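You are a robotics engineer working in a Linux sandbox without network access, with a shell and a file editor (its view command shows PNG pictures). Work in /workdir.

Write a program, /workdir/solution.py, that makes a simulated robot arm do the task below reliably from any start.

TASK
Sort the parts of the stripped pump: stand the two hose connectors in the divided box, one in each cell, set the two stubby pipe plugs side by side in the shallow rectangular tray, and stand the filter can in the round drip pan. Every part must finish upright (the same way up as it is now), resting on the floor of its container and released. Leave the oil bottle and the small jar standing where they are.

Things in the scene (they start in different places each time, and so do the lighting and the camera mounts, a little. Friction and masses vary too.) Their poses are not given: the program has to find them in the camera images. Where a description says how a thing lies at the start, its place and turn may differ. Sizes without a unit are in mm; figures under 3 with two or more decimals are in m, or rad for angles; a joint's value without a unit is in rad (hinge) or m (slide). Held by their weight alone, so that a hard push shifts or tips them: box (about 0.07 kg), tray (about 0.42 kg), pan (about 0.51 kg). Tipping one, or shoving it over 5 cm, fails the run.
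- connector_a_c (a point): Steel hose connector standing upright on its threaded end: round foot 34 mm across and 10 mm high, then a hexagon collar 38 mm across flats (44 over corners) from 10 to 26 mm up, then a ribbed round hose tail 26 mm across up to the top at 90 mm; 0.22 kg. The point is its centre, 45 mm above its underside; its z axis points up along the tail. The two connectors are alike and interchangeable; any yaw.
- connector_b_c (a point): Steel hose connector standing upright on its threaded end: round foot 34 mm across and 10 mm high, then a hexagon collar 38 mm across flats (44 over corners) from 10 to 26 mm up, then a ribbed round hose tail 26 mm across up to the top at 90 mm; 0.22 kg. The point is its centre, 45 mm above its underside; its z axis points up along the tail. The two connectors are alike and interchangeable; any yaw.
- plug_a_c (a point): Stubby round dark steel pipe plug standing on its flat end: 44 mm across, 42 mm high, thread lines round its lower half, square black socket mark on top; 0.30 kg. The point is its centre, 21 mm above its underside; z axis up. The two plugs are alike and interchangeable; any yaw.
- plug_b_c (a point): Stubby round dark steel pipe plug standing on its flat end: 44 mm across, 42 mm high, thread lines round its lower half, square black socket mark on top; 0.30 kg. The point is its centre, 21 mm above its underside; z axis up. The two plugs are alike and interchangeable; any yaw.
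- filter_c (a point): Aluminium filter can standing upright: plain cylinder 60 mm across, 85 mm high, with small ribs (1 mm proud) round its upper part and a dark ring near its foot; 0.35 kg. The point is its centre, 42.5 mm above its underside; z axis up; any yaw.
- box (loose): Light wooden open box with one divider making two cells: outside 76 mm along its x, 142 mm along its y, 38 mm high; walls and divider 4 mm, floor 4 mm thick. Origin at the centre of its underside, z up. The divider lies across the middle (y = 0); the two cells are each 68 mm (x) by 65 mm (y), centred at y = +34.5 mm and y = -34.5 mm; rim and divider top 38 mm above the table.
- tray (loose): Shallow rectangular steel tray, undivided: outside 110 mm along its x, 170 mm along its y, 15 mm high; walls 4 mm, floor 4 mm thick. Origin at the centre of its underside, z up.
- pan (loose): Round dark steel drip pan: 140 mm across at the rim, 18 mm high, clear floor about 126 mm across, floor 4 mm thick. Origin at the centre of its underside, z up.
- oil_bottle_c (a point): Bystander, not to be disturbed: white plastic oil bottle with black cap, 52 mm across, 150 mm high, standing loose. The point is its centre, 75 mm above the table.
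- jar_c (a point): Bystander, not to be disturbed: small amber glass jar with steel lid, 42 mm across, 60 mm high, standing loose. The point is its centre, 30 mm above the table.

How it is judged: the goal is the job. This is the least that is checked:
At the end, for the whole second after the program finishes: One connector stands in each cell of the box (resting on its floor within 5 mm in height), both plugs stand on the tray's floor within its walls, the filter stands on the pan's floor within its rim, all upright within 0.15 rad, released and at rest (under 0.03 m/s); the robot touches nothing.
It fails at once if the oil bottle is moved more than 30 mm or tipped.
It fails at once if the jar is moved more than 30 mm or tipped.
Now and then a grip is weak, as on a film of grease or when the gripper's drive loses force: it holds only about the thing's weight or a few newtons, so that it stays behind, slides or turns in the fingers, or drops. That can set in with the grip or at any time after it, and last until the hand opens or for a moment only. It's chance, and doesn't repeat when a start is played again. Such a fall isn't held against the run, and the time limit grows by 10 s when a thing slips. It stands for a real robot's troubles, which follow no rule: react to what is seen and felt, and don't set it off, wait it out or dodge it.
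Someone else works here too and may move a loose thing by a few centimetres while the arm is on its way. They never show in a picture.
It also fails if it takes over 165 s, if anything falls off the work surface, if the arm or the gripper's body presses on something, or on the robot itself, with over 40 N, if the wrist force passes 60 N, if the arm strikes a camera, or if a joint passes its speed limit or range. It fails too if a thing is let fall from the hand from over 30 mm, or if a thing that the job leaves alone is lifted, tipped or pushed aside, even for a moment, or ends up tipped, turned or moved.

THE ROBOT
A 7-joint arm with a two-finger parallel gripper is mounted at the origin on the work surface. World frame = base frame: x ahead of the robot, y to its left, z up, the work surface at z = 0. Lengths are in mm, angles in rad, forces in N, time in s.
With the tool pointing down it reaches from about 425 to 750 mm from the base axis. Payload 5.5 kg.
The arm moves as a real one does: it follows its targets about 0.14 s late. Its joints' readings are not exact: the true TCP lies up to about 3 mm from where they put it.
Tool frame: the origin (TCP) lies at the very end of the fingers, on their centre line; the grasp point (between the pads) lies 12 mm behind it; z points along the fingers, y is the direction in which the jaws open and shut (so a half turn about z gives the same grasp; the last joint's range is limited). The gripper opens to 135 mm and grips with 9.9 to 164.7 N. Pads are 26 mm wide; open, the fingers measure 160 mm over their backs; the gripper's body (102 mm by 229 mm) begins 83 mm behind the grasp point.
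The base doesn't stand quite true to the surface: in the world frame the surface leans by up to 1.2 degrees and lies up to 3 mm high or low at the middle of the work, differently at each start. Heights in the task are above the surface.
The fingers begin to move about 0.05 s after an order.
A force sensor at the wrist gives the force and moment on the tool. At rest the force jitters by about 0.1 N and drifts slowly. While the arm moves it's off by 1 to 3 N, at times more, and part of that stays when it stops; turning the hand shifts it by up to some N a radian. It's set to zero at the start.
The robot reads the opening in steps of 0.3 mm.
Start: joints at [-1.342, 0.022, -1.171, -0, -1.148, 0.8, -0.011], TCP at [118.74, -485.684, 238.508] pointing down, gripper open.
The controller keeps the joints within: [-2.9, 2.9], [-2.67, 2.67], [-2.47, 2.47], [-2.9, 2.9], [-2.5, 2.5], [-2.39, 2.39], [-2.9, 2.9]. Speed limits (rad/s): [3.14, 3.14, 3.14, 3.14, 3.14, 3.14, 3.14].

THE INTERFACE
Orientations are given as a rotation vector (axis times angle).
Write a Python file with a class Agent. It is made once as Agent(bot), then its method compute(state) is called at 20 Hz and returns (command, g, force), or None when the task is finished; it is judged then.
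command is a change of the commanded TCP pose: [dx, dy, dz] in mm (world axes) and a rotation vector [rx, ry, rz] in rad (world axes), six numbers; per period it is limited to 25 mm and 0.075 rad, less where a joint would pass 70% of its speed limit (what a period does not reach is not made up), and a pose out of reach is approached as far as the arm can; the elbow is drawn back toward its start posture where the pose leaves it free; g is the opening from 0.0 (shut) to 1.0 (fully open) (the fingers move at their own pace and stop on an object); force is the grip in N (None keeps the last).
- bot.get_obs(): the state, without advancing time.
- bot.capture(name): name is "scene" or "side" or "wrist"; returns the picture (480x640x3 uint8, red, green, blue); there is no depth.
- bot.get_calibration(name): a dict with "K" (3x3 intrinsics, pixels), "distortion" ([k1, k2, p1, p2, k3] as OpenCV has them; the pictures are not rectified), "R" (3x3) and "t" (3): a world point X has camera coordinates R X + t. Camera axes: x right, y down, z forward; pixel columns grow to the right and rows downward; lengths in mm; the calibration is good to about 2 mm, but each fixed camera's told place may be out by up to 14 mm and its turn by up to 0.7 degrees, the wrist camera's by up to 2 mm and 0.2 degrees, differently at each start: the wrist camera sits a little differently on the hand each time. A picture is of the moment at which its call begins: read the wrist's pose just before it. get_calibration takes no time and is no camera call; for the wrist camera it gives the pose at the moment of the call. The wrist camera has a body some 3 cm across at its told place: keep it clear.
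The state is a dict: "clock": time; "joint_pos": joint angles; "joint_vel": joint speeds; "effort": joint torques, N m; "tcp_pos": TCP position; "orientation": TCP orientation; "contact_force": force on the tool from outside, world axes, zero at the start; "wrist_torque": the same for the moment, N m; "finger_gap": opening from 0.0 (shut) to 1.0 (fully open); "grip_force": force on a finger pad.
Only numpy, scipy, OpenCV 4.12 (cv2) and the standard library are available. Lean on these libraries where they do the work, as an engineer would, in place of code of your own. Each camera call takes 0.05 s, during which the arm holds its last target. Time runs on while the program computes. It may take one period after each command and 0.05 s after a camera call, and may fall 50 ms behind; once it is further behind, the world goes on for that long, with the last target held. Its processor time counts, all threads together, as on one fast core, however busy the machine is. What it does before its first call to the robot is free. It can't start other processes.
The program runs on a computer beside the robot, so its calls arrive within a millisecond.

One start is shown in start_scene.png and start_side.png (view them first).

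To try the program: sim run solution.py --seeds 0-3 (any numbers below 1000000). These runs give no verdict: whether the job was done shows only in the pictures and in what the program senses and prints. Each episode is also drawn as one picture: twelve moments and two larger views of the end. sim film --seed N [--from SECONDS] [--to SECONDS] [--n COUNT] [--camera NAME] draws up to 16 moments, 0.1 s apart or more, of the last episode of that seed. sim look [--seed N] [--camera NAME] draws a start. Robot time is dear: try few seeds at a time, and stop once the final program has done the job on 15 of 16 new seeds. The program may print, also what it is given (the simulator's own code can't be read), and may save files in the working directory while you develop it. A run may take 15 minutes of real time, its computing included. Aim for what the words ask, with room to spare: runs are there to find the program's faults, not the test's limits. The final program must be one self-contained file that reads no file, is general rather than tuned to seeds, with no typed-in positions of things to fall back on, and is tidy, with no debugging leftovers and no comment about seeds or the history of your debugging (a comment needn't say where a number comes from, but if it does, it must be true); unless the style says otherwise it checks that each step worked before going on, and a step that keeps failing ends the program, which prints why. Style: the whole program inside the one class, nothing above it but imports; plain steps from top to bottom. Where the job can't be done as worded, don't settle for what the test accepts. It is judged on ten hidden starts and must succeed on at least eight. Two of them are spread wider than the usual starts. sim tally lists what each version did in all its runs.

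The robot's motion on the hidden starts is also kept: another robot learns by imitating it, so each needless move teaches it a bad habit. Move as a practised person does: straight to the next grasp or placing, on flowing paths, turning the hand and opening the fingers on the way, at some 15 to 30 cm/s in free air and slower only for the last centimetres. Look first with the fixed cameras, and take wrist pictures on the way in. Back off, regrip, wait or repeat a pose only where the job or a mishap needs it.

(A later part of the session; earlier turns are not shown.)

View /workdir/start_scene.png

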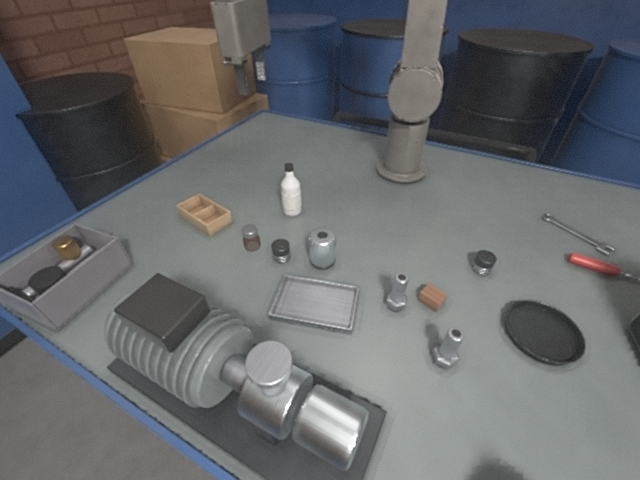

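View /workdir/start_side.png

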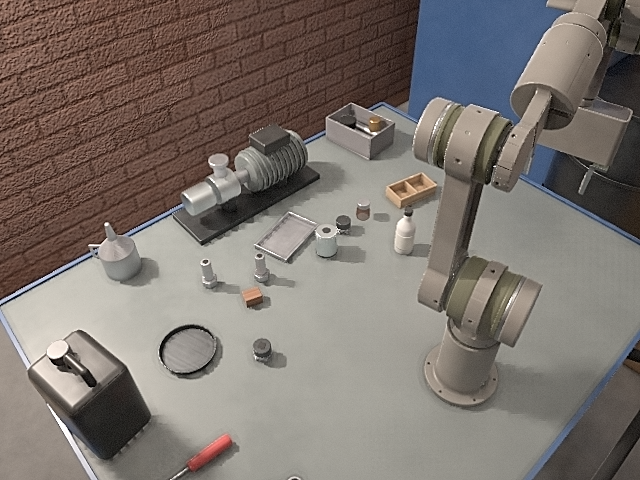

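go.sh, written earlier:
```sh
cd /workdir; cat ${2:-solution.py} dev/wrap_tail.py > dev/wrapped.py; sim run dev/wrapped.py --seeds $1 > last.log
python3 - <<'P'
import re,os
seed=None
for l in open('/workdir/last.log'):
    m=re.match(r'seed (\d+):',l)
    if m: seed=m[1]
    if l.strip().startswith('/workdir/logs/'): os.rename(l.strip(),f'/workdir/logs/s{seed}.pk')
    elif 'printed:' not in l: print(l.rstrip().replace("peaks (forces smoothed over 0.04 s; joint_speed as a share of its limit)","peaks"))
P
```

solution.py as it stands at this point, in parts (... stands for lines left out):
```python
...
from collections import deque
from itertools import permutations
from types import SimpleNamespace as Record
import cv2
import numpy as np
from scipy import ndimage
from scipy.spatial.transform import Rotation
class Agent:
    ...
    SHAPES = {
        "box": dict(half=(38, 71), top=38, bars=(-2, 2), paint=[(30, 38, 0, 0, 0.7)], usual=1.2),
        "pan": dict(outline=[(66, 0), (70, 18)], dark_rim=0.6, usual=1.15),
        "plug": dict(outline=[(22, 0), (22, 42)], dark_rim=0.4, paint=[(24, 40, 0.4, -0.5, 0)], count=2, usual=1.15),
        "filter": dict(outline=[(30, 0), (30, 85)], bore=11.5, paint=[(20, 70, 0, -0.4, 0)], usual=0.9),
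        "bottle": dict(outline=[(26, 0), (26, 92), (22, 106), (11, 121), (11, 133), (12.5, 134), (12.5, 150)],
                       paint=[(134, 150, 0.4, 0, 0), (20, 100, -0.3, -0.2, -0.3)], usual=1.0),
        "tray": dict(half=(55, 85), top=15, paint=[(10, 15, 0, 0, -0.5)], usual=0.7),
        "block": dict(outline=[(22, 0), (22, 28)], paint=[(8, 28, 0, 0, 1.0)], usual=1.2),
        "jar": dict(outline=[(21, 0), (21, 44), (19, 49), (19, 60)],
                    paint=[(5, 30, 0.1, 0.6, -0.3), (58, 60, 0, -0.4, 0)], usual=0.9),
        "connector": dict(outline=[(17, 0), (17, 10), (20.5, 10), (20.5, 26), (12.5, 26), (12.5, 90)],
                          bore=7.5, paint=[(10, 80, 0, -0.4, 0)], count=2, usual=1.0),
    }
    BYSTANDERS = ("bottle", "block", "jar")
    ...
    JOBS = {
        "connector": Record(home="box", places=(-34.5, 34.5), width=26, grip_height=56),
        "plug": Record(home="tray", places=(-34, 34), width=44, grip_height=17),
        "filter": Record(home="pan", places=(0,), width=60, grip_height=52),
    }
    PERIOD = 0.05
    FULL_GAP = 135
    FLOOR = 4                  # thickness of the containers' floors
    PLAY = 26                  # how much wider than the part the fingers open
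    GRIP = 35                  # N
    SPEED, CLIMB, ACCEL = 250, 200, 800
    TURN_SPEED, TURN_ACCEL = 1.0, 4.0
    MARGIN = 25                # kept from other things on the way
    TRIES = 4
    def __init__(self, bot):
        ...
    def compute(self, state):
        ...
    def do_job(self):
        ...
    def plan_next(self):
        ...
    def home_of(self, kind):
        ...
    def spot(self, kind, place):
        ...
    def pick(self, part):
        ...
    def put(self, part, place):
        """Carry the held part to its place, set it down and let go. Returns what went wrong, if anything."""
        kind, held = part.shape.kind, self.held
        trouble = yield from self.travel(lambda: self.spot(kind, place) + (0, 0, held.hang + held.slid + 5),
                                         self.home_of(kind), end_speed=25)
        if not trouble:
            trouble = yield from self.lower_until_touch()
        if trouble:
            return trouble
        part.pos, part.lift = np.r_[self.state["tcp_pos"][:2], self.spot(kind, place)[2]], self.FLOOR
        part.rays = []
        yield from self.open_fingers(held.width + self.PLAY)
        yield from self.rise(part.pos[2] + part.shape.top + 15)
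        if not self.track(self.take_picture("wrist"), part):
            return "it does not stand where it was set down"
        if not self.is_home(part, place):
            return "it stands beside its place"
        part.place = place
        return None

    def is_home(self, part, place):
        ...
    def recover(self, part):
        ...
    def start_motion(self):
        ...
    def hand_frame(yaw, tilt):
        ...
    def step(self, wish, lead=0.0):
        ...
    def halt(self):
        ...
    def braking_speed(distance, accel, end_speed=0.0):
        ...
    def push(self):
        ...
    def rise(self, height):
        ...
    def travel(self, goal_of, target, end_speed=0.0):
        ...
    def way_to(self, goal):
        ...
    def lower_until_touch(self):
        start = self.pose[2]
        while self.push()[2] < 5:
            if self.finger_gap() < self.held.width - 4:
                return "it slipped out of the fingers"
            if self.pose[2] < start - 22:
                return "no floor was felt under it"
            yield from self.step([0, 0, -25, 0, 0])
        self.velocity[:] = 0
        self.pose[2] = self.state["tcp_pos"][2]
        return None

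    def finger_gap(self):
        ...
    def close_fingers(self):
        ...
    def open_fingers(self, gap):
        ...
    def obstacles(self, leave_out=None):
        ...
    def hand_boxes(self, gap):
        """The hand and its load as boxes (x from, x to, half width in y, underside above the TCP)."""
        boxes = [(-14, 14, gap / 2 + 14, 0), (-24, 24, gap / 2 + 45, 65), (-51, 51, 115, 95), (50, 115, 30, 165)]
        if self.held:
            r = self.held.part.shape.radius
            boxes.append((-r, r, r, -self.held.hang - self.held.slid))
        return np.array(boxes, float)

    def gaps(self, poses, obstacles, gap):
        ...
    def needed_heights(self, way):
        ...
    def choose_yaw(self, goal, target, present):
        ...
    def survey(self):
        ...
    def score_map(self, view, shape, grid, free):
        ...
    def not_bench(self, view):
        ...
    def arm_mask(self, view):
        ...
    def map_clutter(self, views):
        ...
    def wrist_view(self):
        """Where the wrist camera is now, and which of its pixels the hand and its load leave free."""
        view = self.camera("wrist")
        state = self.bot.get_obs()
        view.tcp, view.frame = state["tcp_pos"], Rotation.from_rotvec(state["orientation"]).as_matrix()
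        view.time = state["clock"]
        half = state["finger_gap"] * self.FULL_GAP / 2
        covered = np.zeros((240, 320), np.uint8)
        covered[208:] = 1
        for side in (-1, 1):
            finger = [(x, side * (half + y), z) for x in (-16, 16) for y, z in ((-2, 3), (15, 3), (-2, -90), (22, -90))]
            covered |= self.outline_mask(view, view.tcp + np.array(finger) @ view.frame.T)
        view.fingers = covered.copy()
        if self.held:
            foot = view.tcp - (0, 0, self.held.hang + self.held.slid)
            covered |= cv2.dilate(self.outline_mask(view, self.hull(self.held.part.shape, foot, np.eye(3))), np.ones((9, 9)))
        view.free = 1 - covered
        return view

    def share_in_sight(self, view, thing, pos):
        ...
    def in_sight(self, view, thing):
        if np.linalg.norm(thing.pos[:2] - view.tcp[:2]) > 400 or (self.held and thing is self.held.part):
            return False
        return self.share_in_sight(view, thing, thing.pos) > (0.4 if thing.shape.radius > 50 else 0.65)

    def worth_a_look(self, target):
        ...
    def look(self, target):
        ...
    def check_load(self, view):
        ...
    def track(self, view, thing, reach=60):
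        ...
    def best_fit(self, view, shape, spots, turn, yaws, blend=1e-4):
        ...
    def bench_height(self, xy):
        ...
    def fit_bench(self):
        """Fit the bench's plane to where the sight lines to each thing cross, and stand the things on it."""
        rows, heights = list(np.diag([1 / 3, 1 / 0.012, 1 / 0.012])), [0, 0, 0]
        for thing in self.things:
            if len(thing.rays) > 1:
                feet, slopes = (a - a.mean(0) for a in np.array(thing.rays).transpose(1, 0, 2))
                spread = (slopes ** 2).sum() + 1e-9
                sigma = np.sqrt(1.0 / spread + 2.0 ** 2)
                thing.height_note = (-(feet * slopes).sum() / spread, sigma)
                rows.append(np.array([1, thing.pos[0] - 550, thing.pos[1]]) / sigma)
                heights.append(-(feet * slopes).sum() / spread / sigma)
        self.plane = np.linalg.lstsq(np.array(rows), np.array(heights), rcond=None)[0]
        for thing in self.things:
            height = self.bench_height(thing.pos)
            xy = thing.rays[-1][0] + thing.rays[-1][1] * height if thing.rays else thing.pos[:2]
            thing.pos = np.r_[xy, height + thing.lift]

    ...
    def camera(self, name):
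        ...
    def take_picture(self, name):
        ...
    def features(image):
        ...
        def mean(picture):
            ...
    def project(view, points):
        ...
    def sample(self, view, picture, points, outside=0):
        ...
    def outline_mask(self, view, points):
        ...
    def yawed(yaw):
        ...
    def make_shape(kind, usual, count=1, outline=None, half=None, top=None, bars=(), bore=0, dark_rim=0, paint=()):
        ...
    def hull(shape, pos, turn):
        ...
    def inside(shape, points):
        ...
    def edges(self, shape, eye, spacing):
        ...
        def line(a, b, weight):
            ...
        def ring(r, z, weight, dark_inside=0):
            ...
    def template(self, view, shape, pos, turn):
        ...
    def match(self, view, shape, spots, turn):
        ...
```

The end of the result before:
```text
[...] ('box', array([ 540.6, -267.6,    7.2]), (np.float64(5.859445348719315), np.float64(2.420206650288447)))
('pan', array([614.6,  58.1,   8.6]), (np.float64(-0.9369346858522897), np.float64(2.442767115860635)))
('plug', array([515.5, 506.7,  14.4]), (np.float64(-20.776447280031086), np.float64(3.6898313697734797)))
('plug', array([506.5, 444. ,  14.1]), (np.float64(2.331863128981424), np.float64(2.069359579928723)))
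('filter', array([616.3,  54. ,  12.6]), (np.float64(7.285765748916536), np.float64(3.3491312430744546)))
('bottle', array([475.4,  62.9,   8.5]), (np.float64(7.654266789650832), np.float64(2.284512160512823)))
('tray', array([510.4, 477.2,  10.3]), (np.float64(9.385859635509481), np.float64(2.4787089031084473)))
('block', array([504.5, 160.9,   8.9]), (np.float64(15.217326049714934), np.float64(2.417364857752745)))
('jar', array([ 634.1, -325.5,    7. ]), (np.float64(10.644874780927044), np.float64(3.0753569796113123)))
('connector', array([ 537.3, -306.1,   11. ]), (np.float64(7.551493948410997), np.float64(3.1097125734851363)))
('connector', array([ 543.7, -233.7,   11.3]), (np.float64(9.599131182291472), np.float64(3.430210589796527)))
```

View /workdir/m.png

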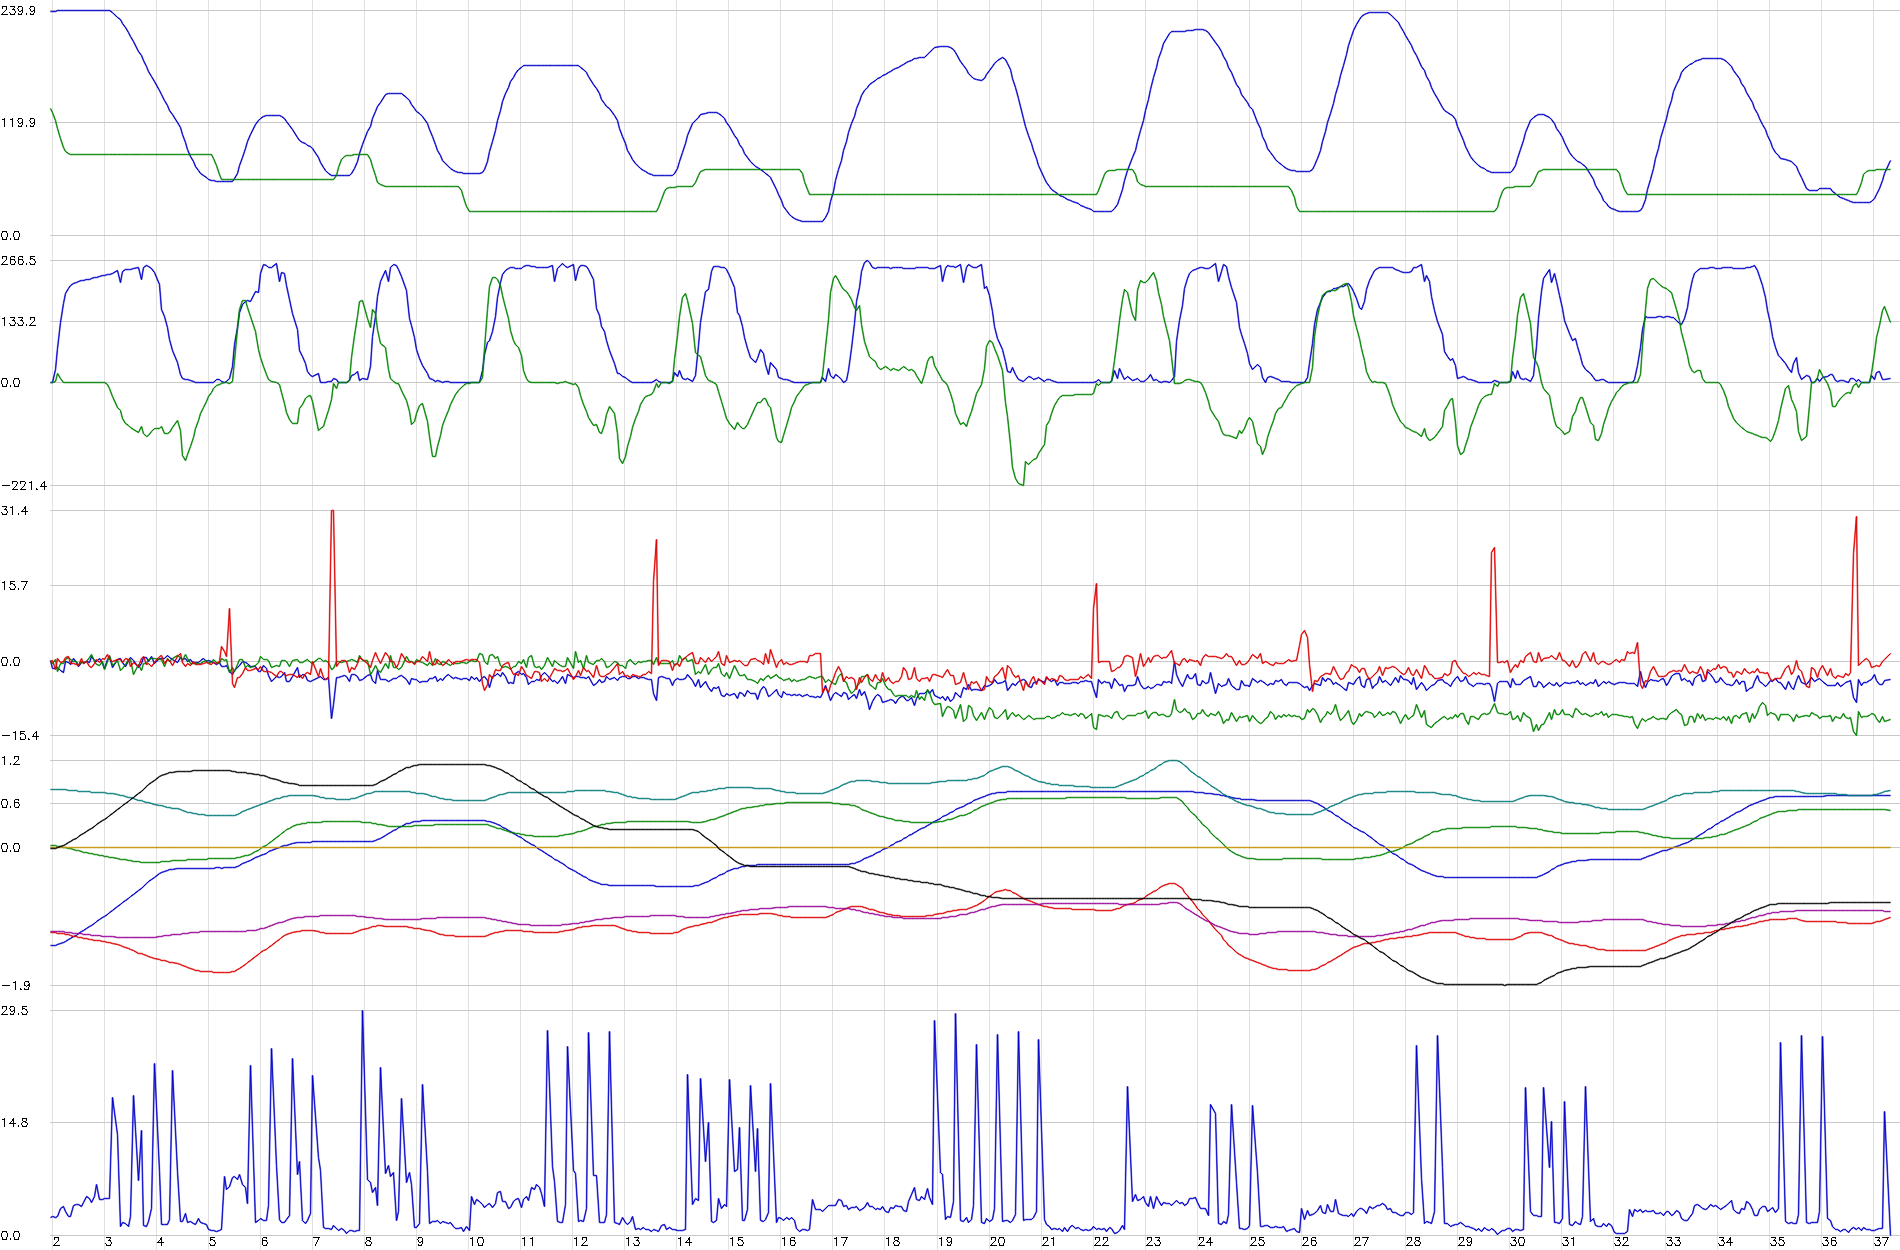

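```bash
cd /workdir; python3 dev/show.py p 0 3 8.8; cp m.png m0.png; python3 dev/show.py p 0 11 19.5
```

View /workdir/m0.png

View /workdir/m.png

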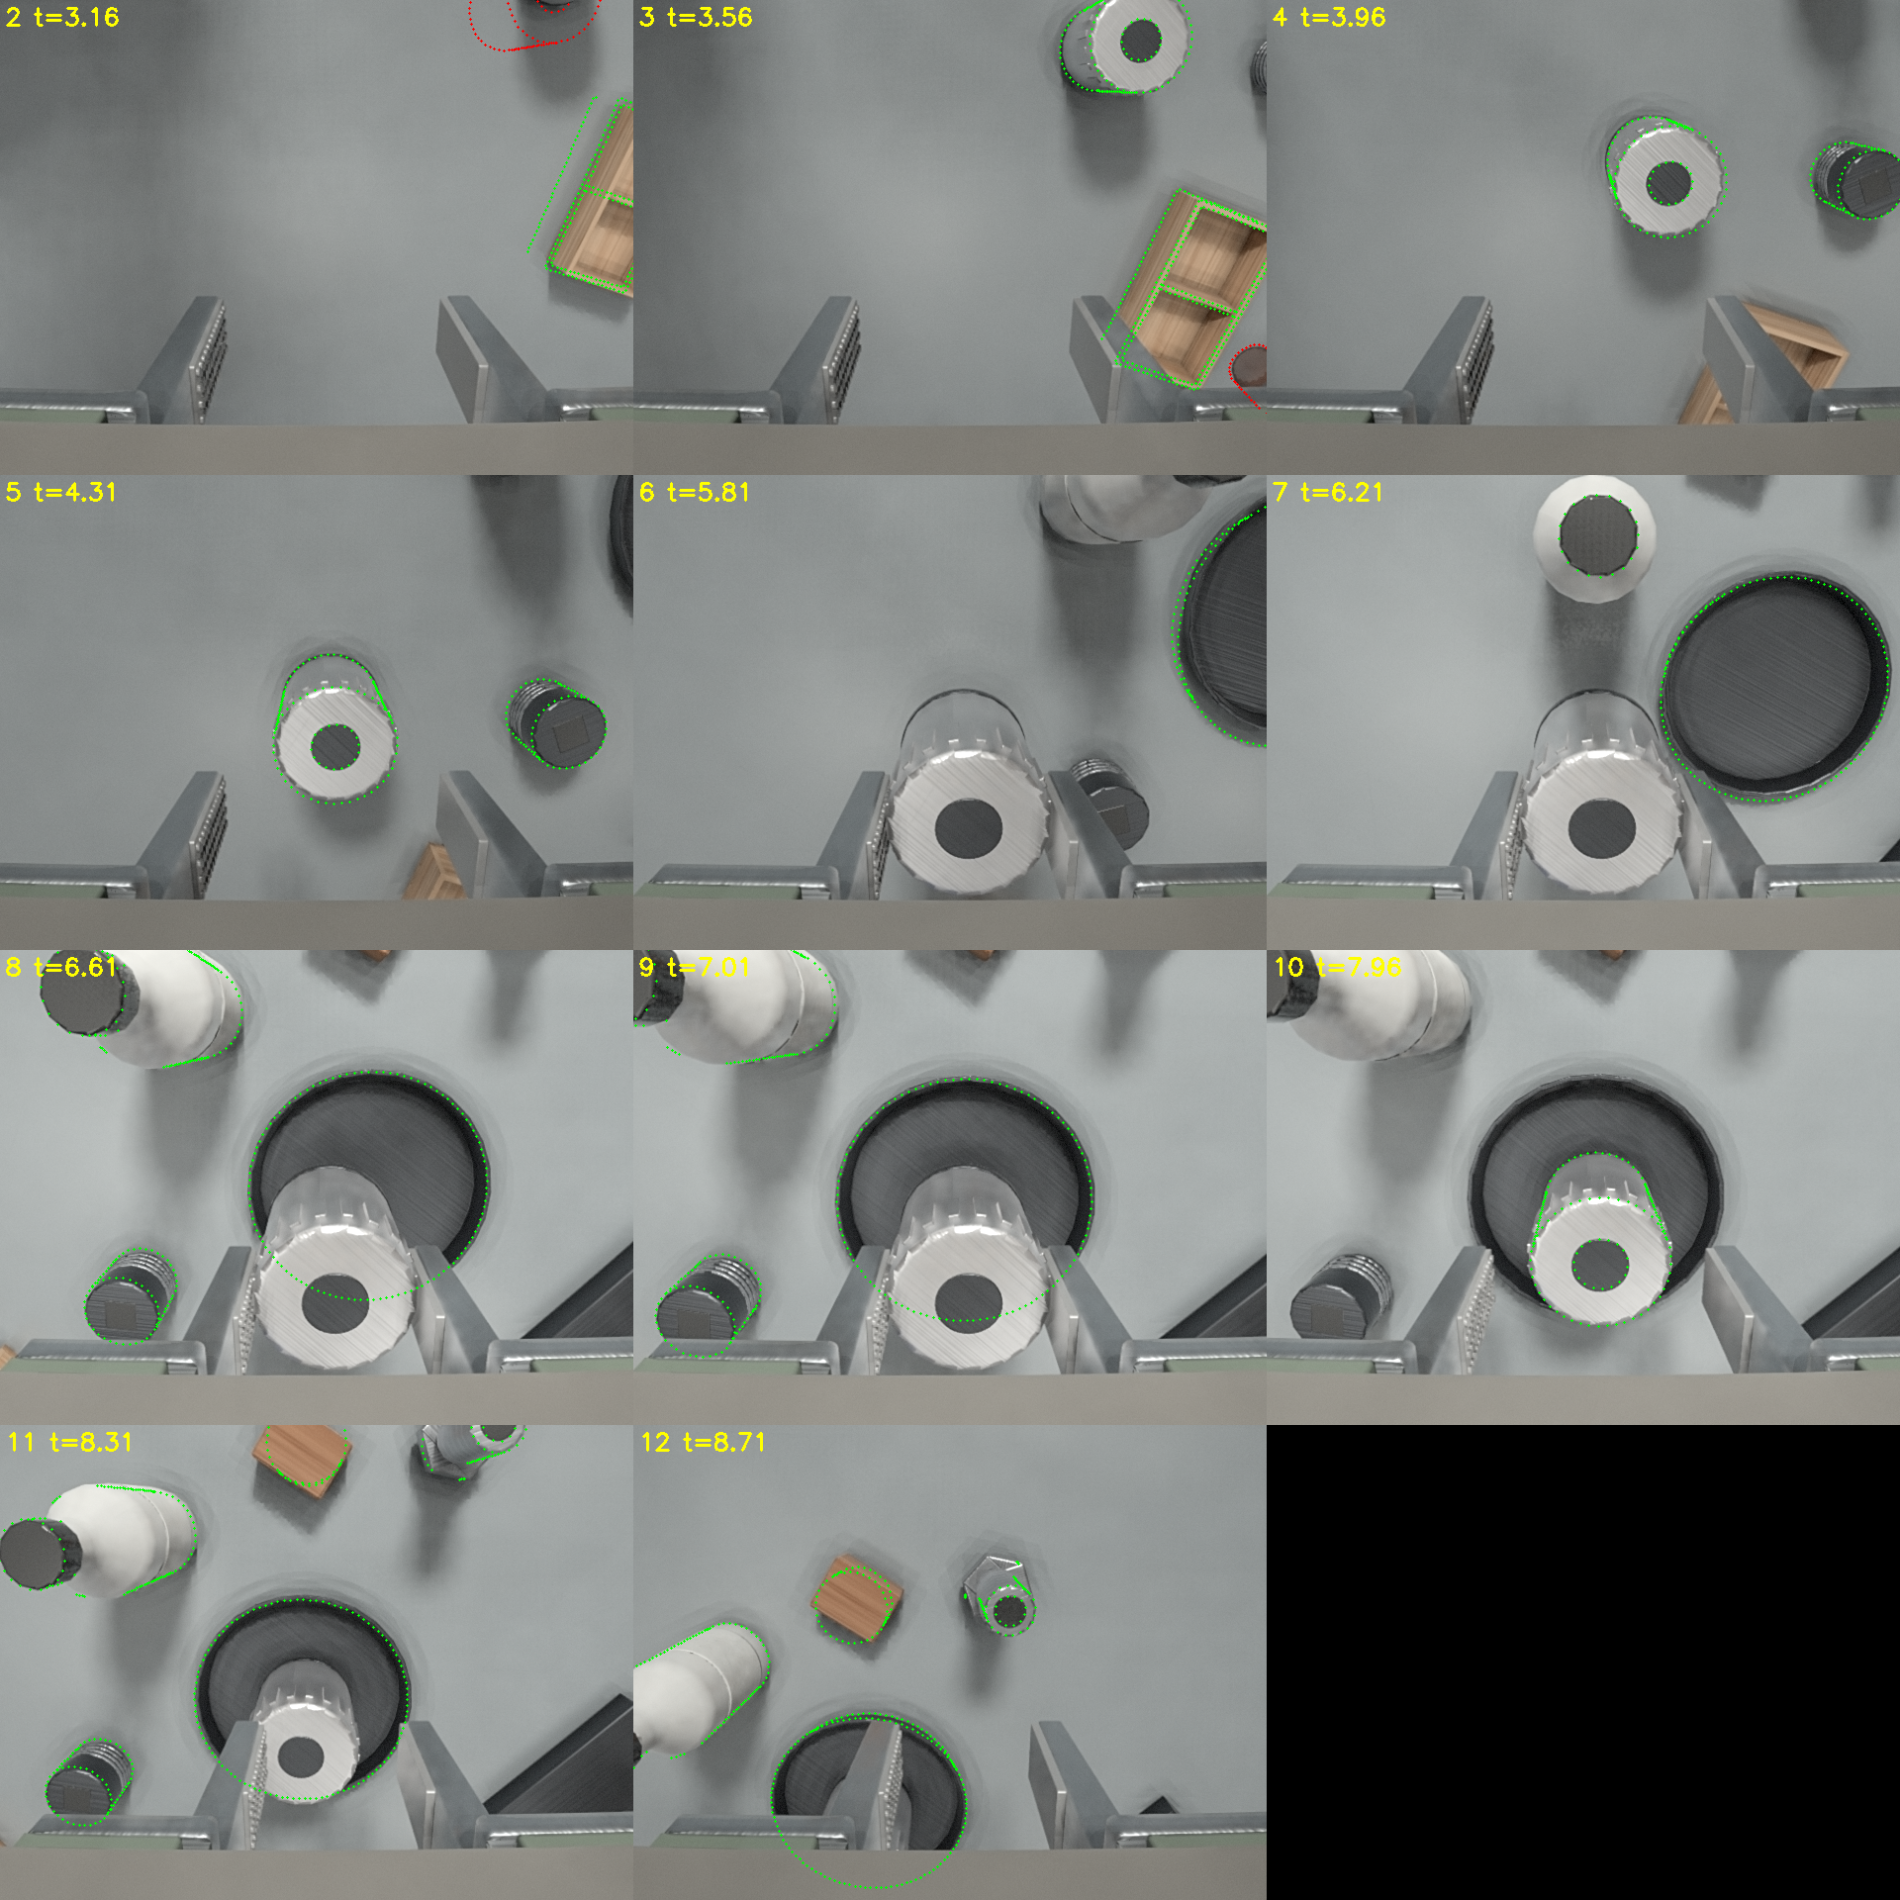

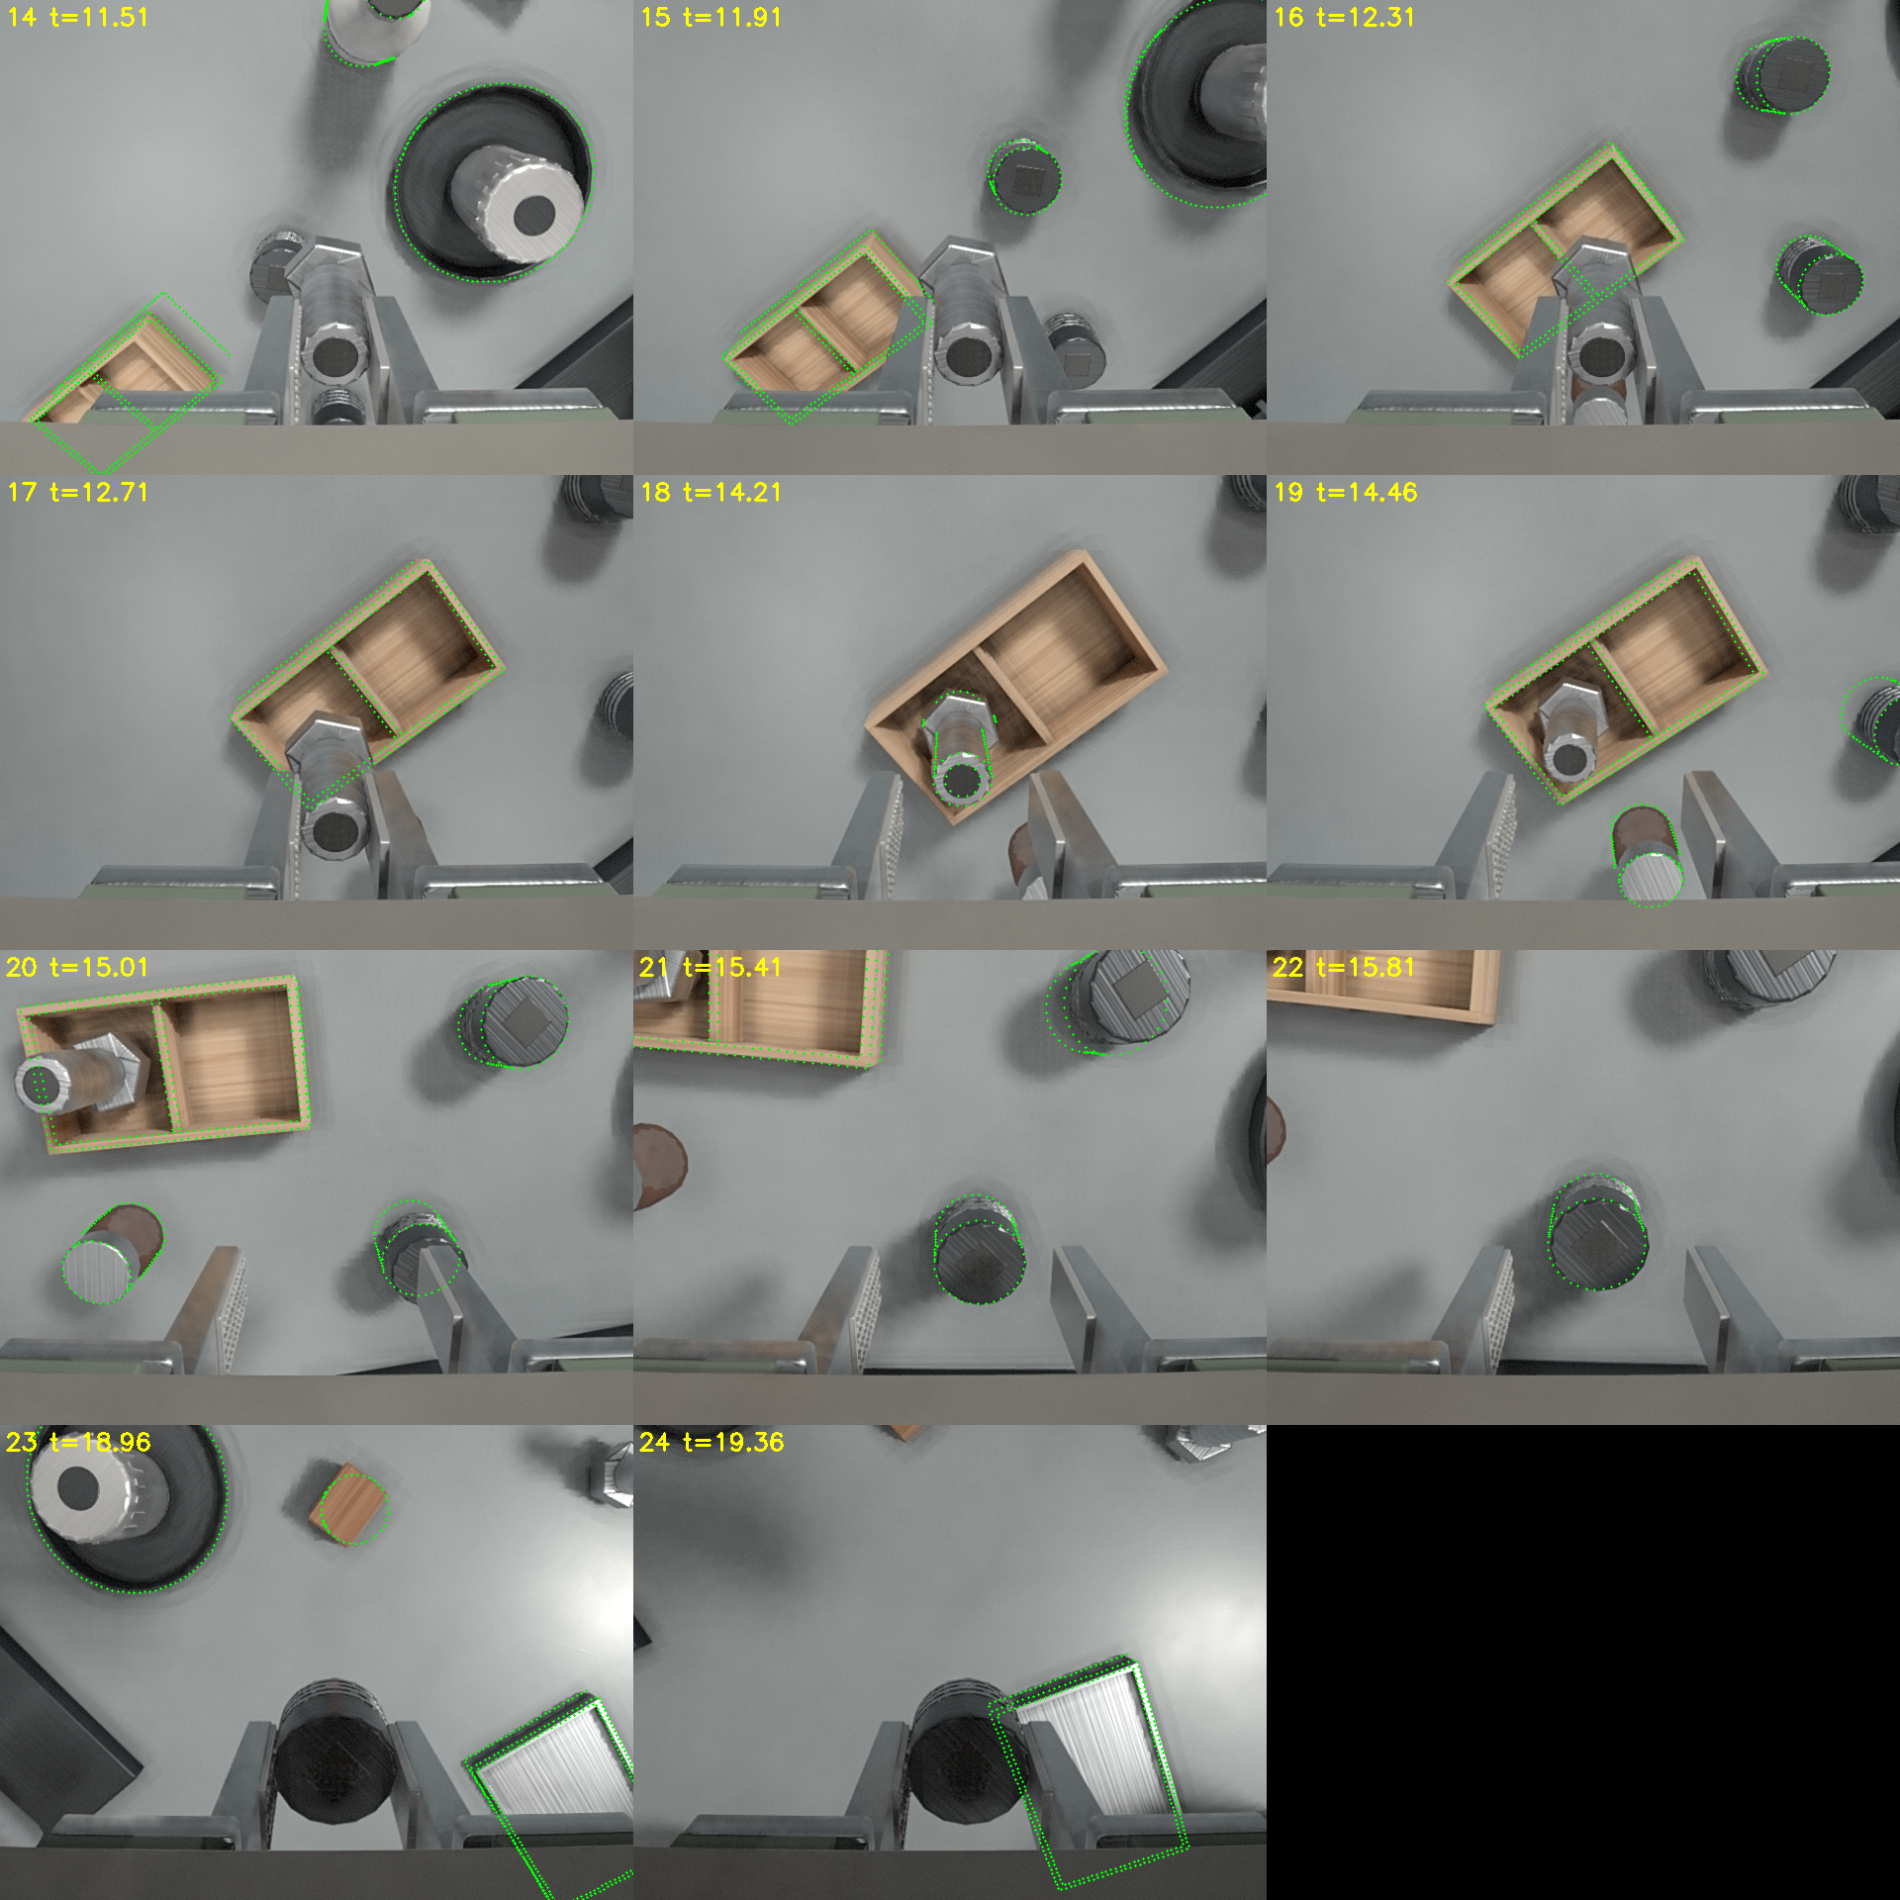

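```bash
cd /workdir; python3 - <<'E'
s=open('solution.py').read()
def rep(a,b):
    global s
    assert a in s,a
    s=s.replace(a,b)
rep("(-24, 24, gap / 2 + 45, 65)","(-22, 22, gap / 2 + 56, 68)")
rep("covered[208:] = 1","covered[194:] = 1")
rep("(0.4 if thing.shape.radius > 50 else 0.65)","(0.5 if thing.shape.radius > 50 else 0.8)")
rep("if len(thing.rays) > 1:","if len(thing.rays) > 1 and thing.shape.kind != 'block':")
rep("[0, 0, -25, 0, 0]","[0, 0, -18, 0, 0]"); rep("end_speed=25","end_speed=18")
open('solution.py','w').write(s)
E
bash dev/go.sh 1-4; for s in 1 2 3 4; do echo == $s; python3 dev/show.py N $s | grep -v TRAVEL; done
```

```text
seed 1: ran (33.87 s, 1.77 s of it while the program computed)
  peaks: {'wrist_N': 17.31, 'joint_speed': 0.41}
    All five parts are put away after 32.5 s.
seed 2: ran (32.4 s, 2.0 s of it while the program computed)
  peaks: {'wrist_N': 16.23, 'joint_speed': 0.33}; upsets: ['connector_a was moved 19 mm at 3.9 s']
    All five parts are put away after 31.0 s.
seed 3: ran (39.87 s, 1.87 s of it while the program computed)
  peaks: {'wrist_N': 25.99, 'joint_speed': 0.38}; upsets: ['connector_a was moved 25 mm at 3.0 s']
    30.0 s: filter: it slipped out of the fingers
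    All five parts are put away after 38.5 s.
seed 4: ran (34.73 s, 2.08 s of it while the program computed)
  peaks: {'wrist_N': 21.96, 'joint_speed': 0.51}
    All five parts are put away after 33.3 s.
seed 1 drawn, picture: /workdir/pics/film_51_1.png
seed 2 drawn, picture: /workdir/pics/film_51_2.png
seed 3 drawn, picture: /workdir/pics/film_51_3.png
seed 4 drawn, picture: /workdir/pics/film_51_4.png
4 run
== 1
5.62 ARRIVED None room 36.9 q7 1.36 plane [1.21, -0.36, -0.03]
7.67 ARRIVED None room 57.5 q7 1.51 plane [0.55, -0.48, -0.23]
8.17 TOUCH None lowered 5.8
10.82 ARRIVED None room 49.8 q7 1.76 plane [0.13, -1.05, 0.06]
12.87 ARRIVED None room 100.0 q7 1.97 plane [-0.02, -0.81, -0.35]
13.27 TOUCH None lowered 3.8
15.72 ARRIVED None room 37.0 q7 1.66 plane [-0.21, -0.31, -0.64]
18.32 ARRIVED None room 26.7 q7 1.39 plane [-2.42, 0.54, -0.17]
18.77 TOUCH None lowered 5.1
21.92 ARRIVED None room 25.7 q7 -0.26 plane [-4.61, -0.38, -0.34]
24.92 ARRIVED None room 33.9 q7 -0.82 plane [-4.29, -0.09, -0.32]
25.22 TOUCH None lowered 2.2
28.07 ARRIVED None room 33.5 q7 -0.69 plane [-1.74, -0.29, -0.79]
31.37 ARRIVED None room 22.8 q7 0.79 plane [-1.58, -0.52, -1.0]
31.77 TOUCH None lowered 3.8
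== 2
4.8 ARRIVED None room 29.3 q7 0.05 plane [-0.68, 0.17, 0.22]
8.45 ARRIVED None room 37.7 q7 0.76 plane [0.03, -0.47, 0.26]
8.65 TOUCH None lowered -0.2
10.8 ARRIVED None room 30.3 q7 0.56 plane [0.61, -0.59, 0.11]
12.9 ARRIVED None room 15.6 q7 1.21 plane [1.05, -0.75, 0.26]
13.35 TOUCH None lowered 5.1
15.5 ARRIVED None room 52.3 q7 1.03 plane [1.17, -0.68, 0.35]
19.35 ARRIVED None room 95.1 q7 0.02 plane [-0.05, -1.55, 0.53]
20.1 TOUCH None lowered 10.1
22.5 ARRIVED None room 28.3 q7 0.26 plane [-0.18, -1.5, 0.62]
24.55 ARRIVED None room 66.5 q7 0.58 plane [-1.94, -2.53, 0.8]
24.85 TOUCH None lowered 1.6
27.05 ARRIVED None room 73.1 q7 0.58 plane [-2.8, -2.87, 1.11]
29.75 ARRIVED None room 28.8 q7 0.47 plane [-2.68, -2.92, 0.99]
30.25 TOUCH None lowered 4.8
== 3
4.67 ARRIVED None room 34.3 q7 1.33 plane [0.24, -0.03, -0.11]
8.07 ARRIVED None room 35.1 q7 0.03 plane [-0.64, -0.53, -0.36]
8.17 TOUCH None lowered -2.8
11.27 ARRIVED None room 35.7 q7 0.41 plane [0.06, -0.26, -0.27]
13.57 ARRIVED None room 70.4 q7 0.71 plane [-0.56, -0.35, -0.9]
14.02 TOUCH None lowered 4.4
16.42 ARRIVED None room 76.5 q7 0.82 plane [0.23, -0.78, -0.8]
20.62 ARRIVED None room 15.3 q7 -0.63 plane [0.84, -0.58, -1.32]
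21.02 TOUCH None lowered 3.6
23.62 ARRIVED None room 37.9 q7 -0.62 plane [-0.47, 0.66, -1.21]
26.52 ARRIVED None room 24.0 q7 -1.07 plane [-0.17, 0.67, -0.94]
26.67 TOUCH None lowered -2.6
29.27 ARRIVED None room 30.6 q7 -0.13 plane [1.35, -0.47, -1.02]
29.97 ARRIVED it slipped out of the fingers room 96.2 q7 -0.13 plane [1.35, -0.47, -1.02]
32.37 ARRIVED None room 32.0 q7 -0.13 plane [1.45, -0.5, -1.0]
37.17 ARRIVED None room 89.9 q7 -1.32 plane [-0.15, 0.62, 0.06]
37.72 TOUCH None lowered 6.5
== 4
4.22 ARRIVED None room 60.3 q7 0.54 plane [-0.89, 0.3, 0.47]
8.22 ARRIVED None room 43.6 q7 0.86 plane [-2.91, 0.53, -0.32]
8.88 TOUCH None lowered 8.1
11.62 ARRIVED None room 27.3 q7 -0.2 plane [1.06, -0.01, -0.42]
14.07 ARRIVED None room 45.9 q7 -0.49 plane [1.63, 0.43, -0.21]
14.62 TOUCH None lowered 6.9
16.68 ARRIVED None room 35.2 q7 -0.54 plane [1.62, 0.59, -0.43]
19.12 ARRIVED None room 19.1 q7 -0.86 plane [2.01, 0.64, -0.42]
19.52 TOUCH None lowered 4.1
21.93 ARRIVED None room 51.3 q7 -1.0 plane [1.99, 0.58, -0.4]
25.48 ARRIVED None room 13.1 q7 -0.27 plane [2.42, 0.32, 0.53]
26.12 TOUCH None lowered 8.4
29.07 ARRIVED None room 34.5 q7 0.14 plane [1.86, -0.09, 0.64]
32.58 ARRIVED None room 95.6 q7 -0.63 plane [1.0, 0.11, 1.13]
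32.62 TOUCH None lowered -3.8
```

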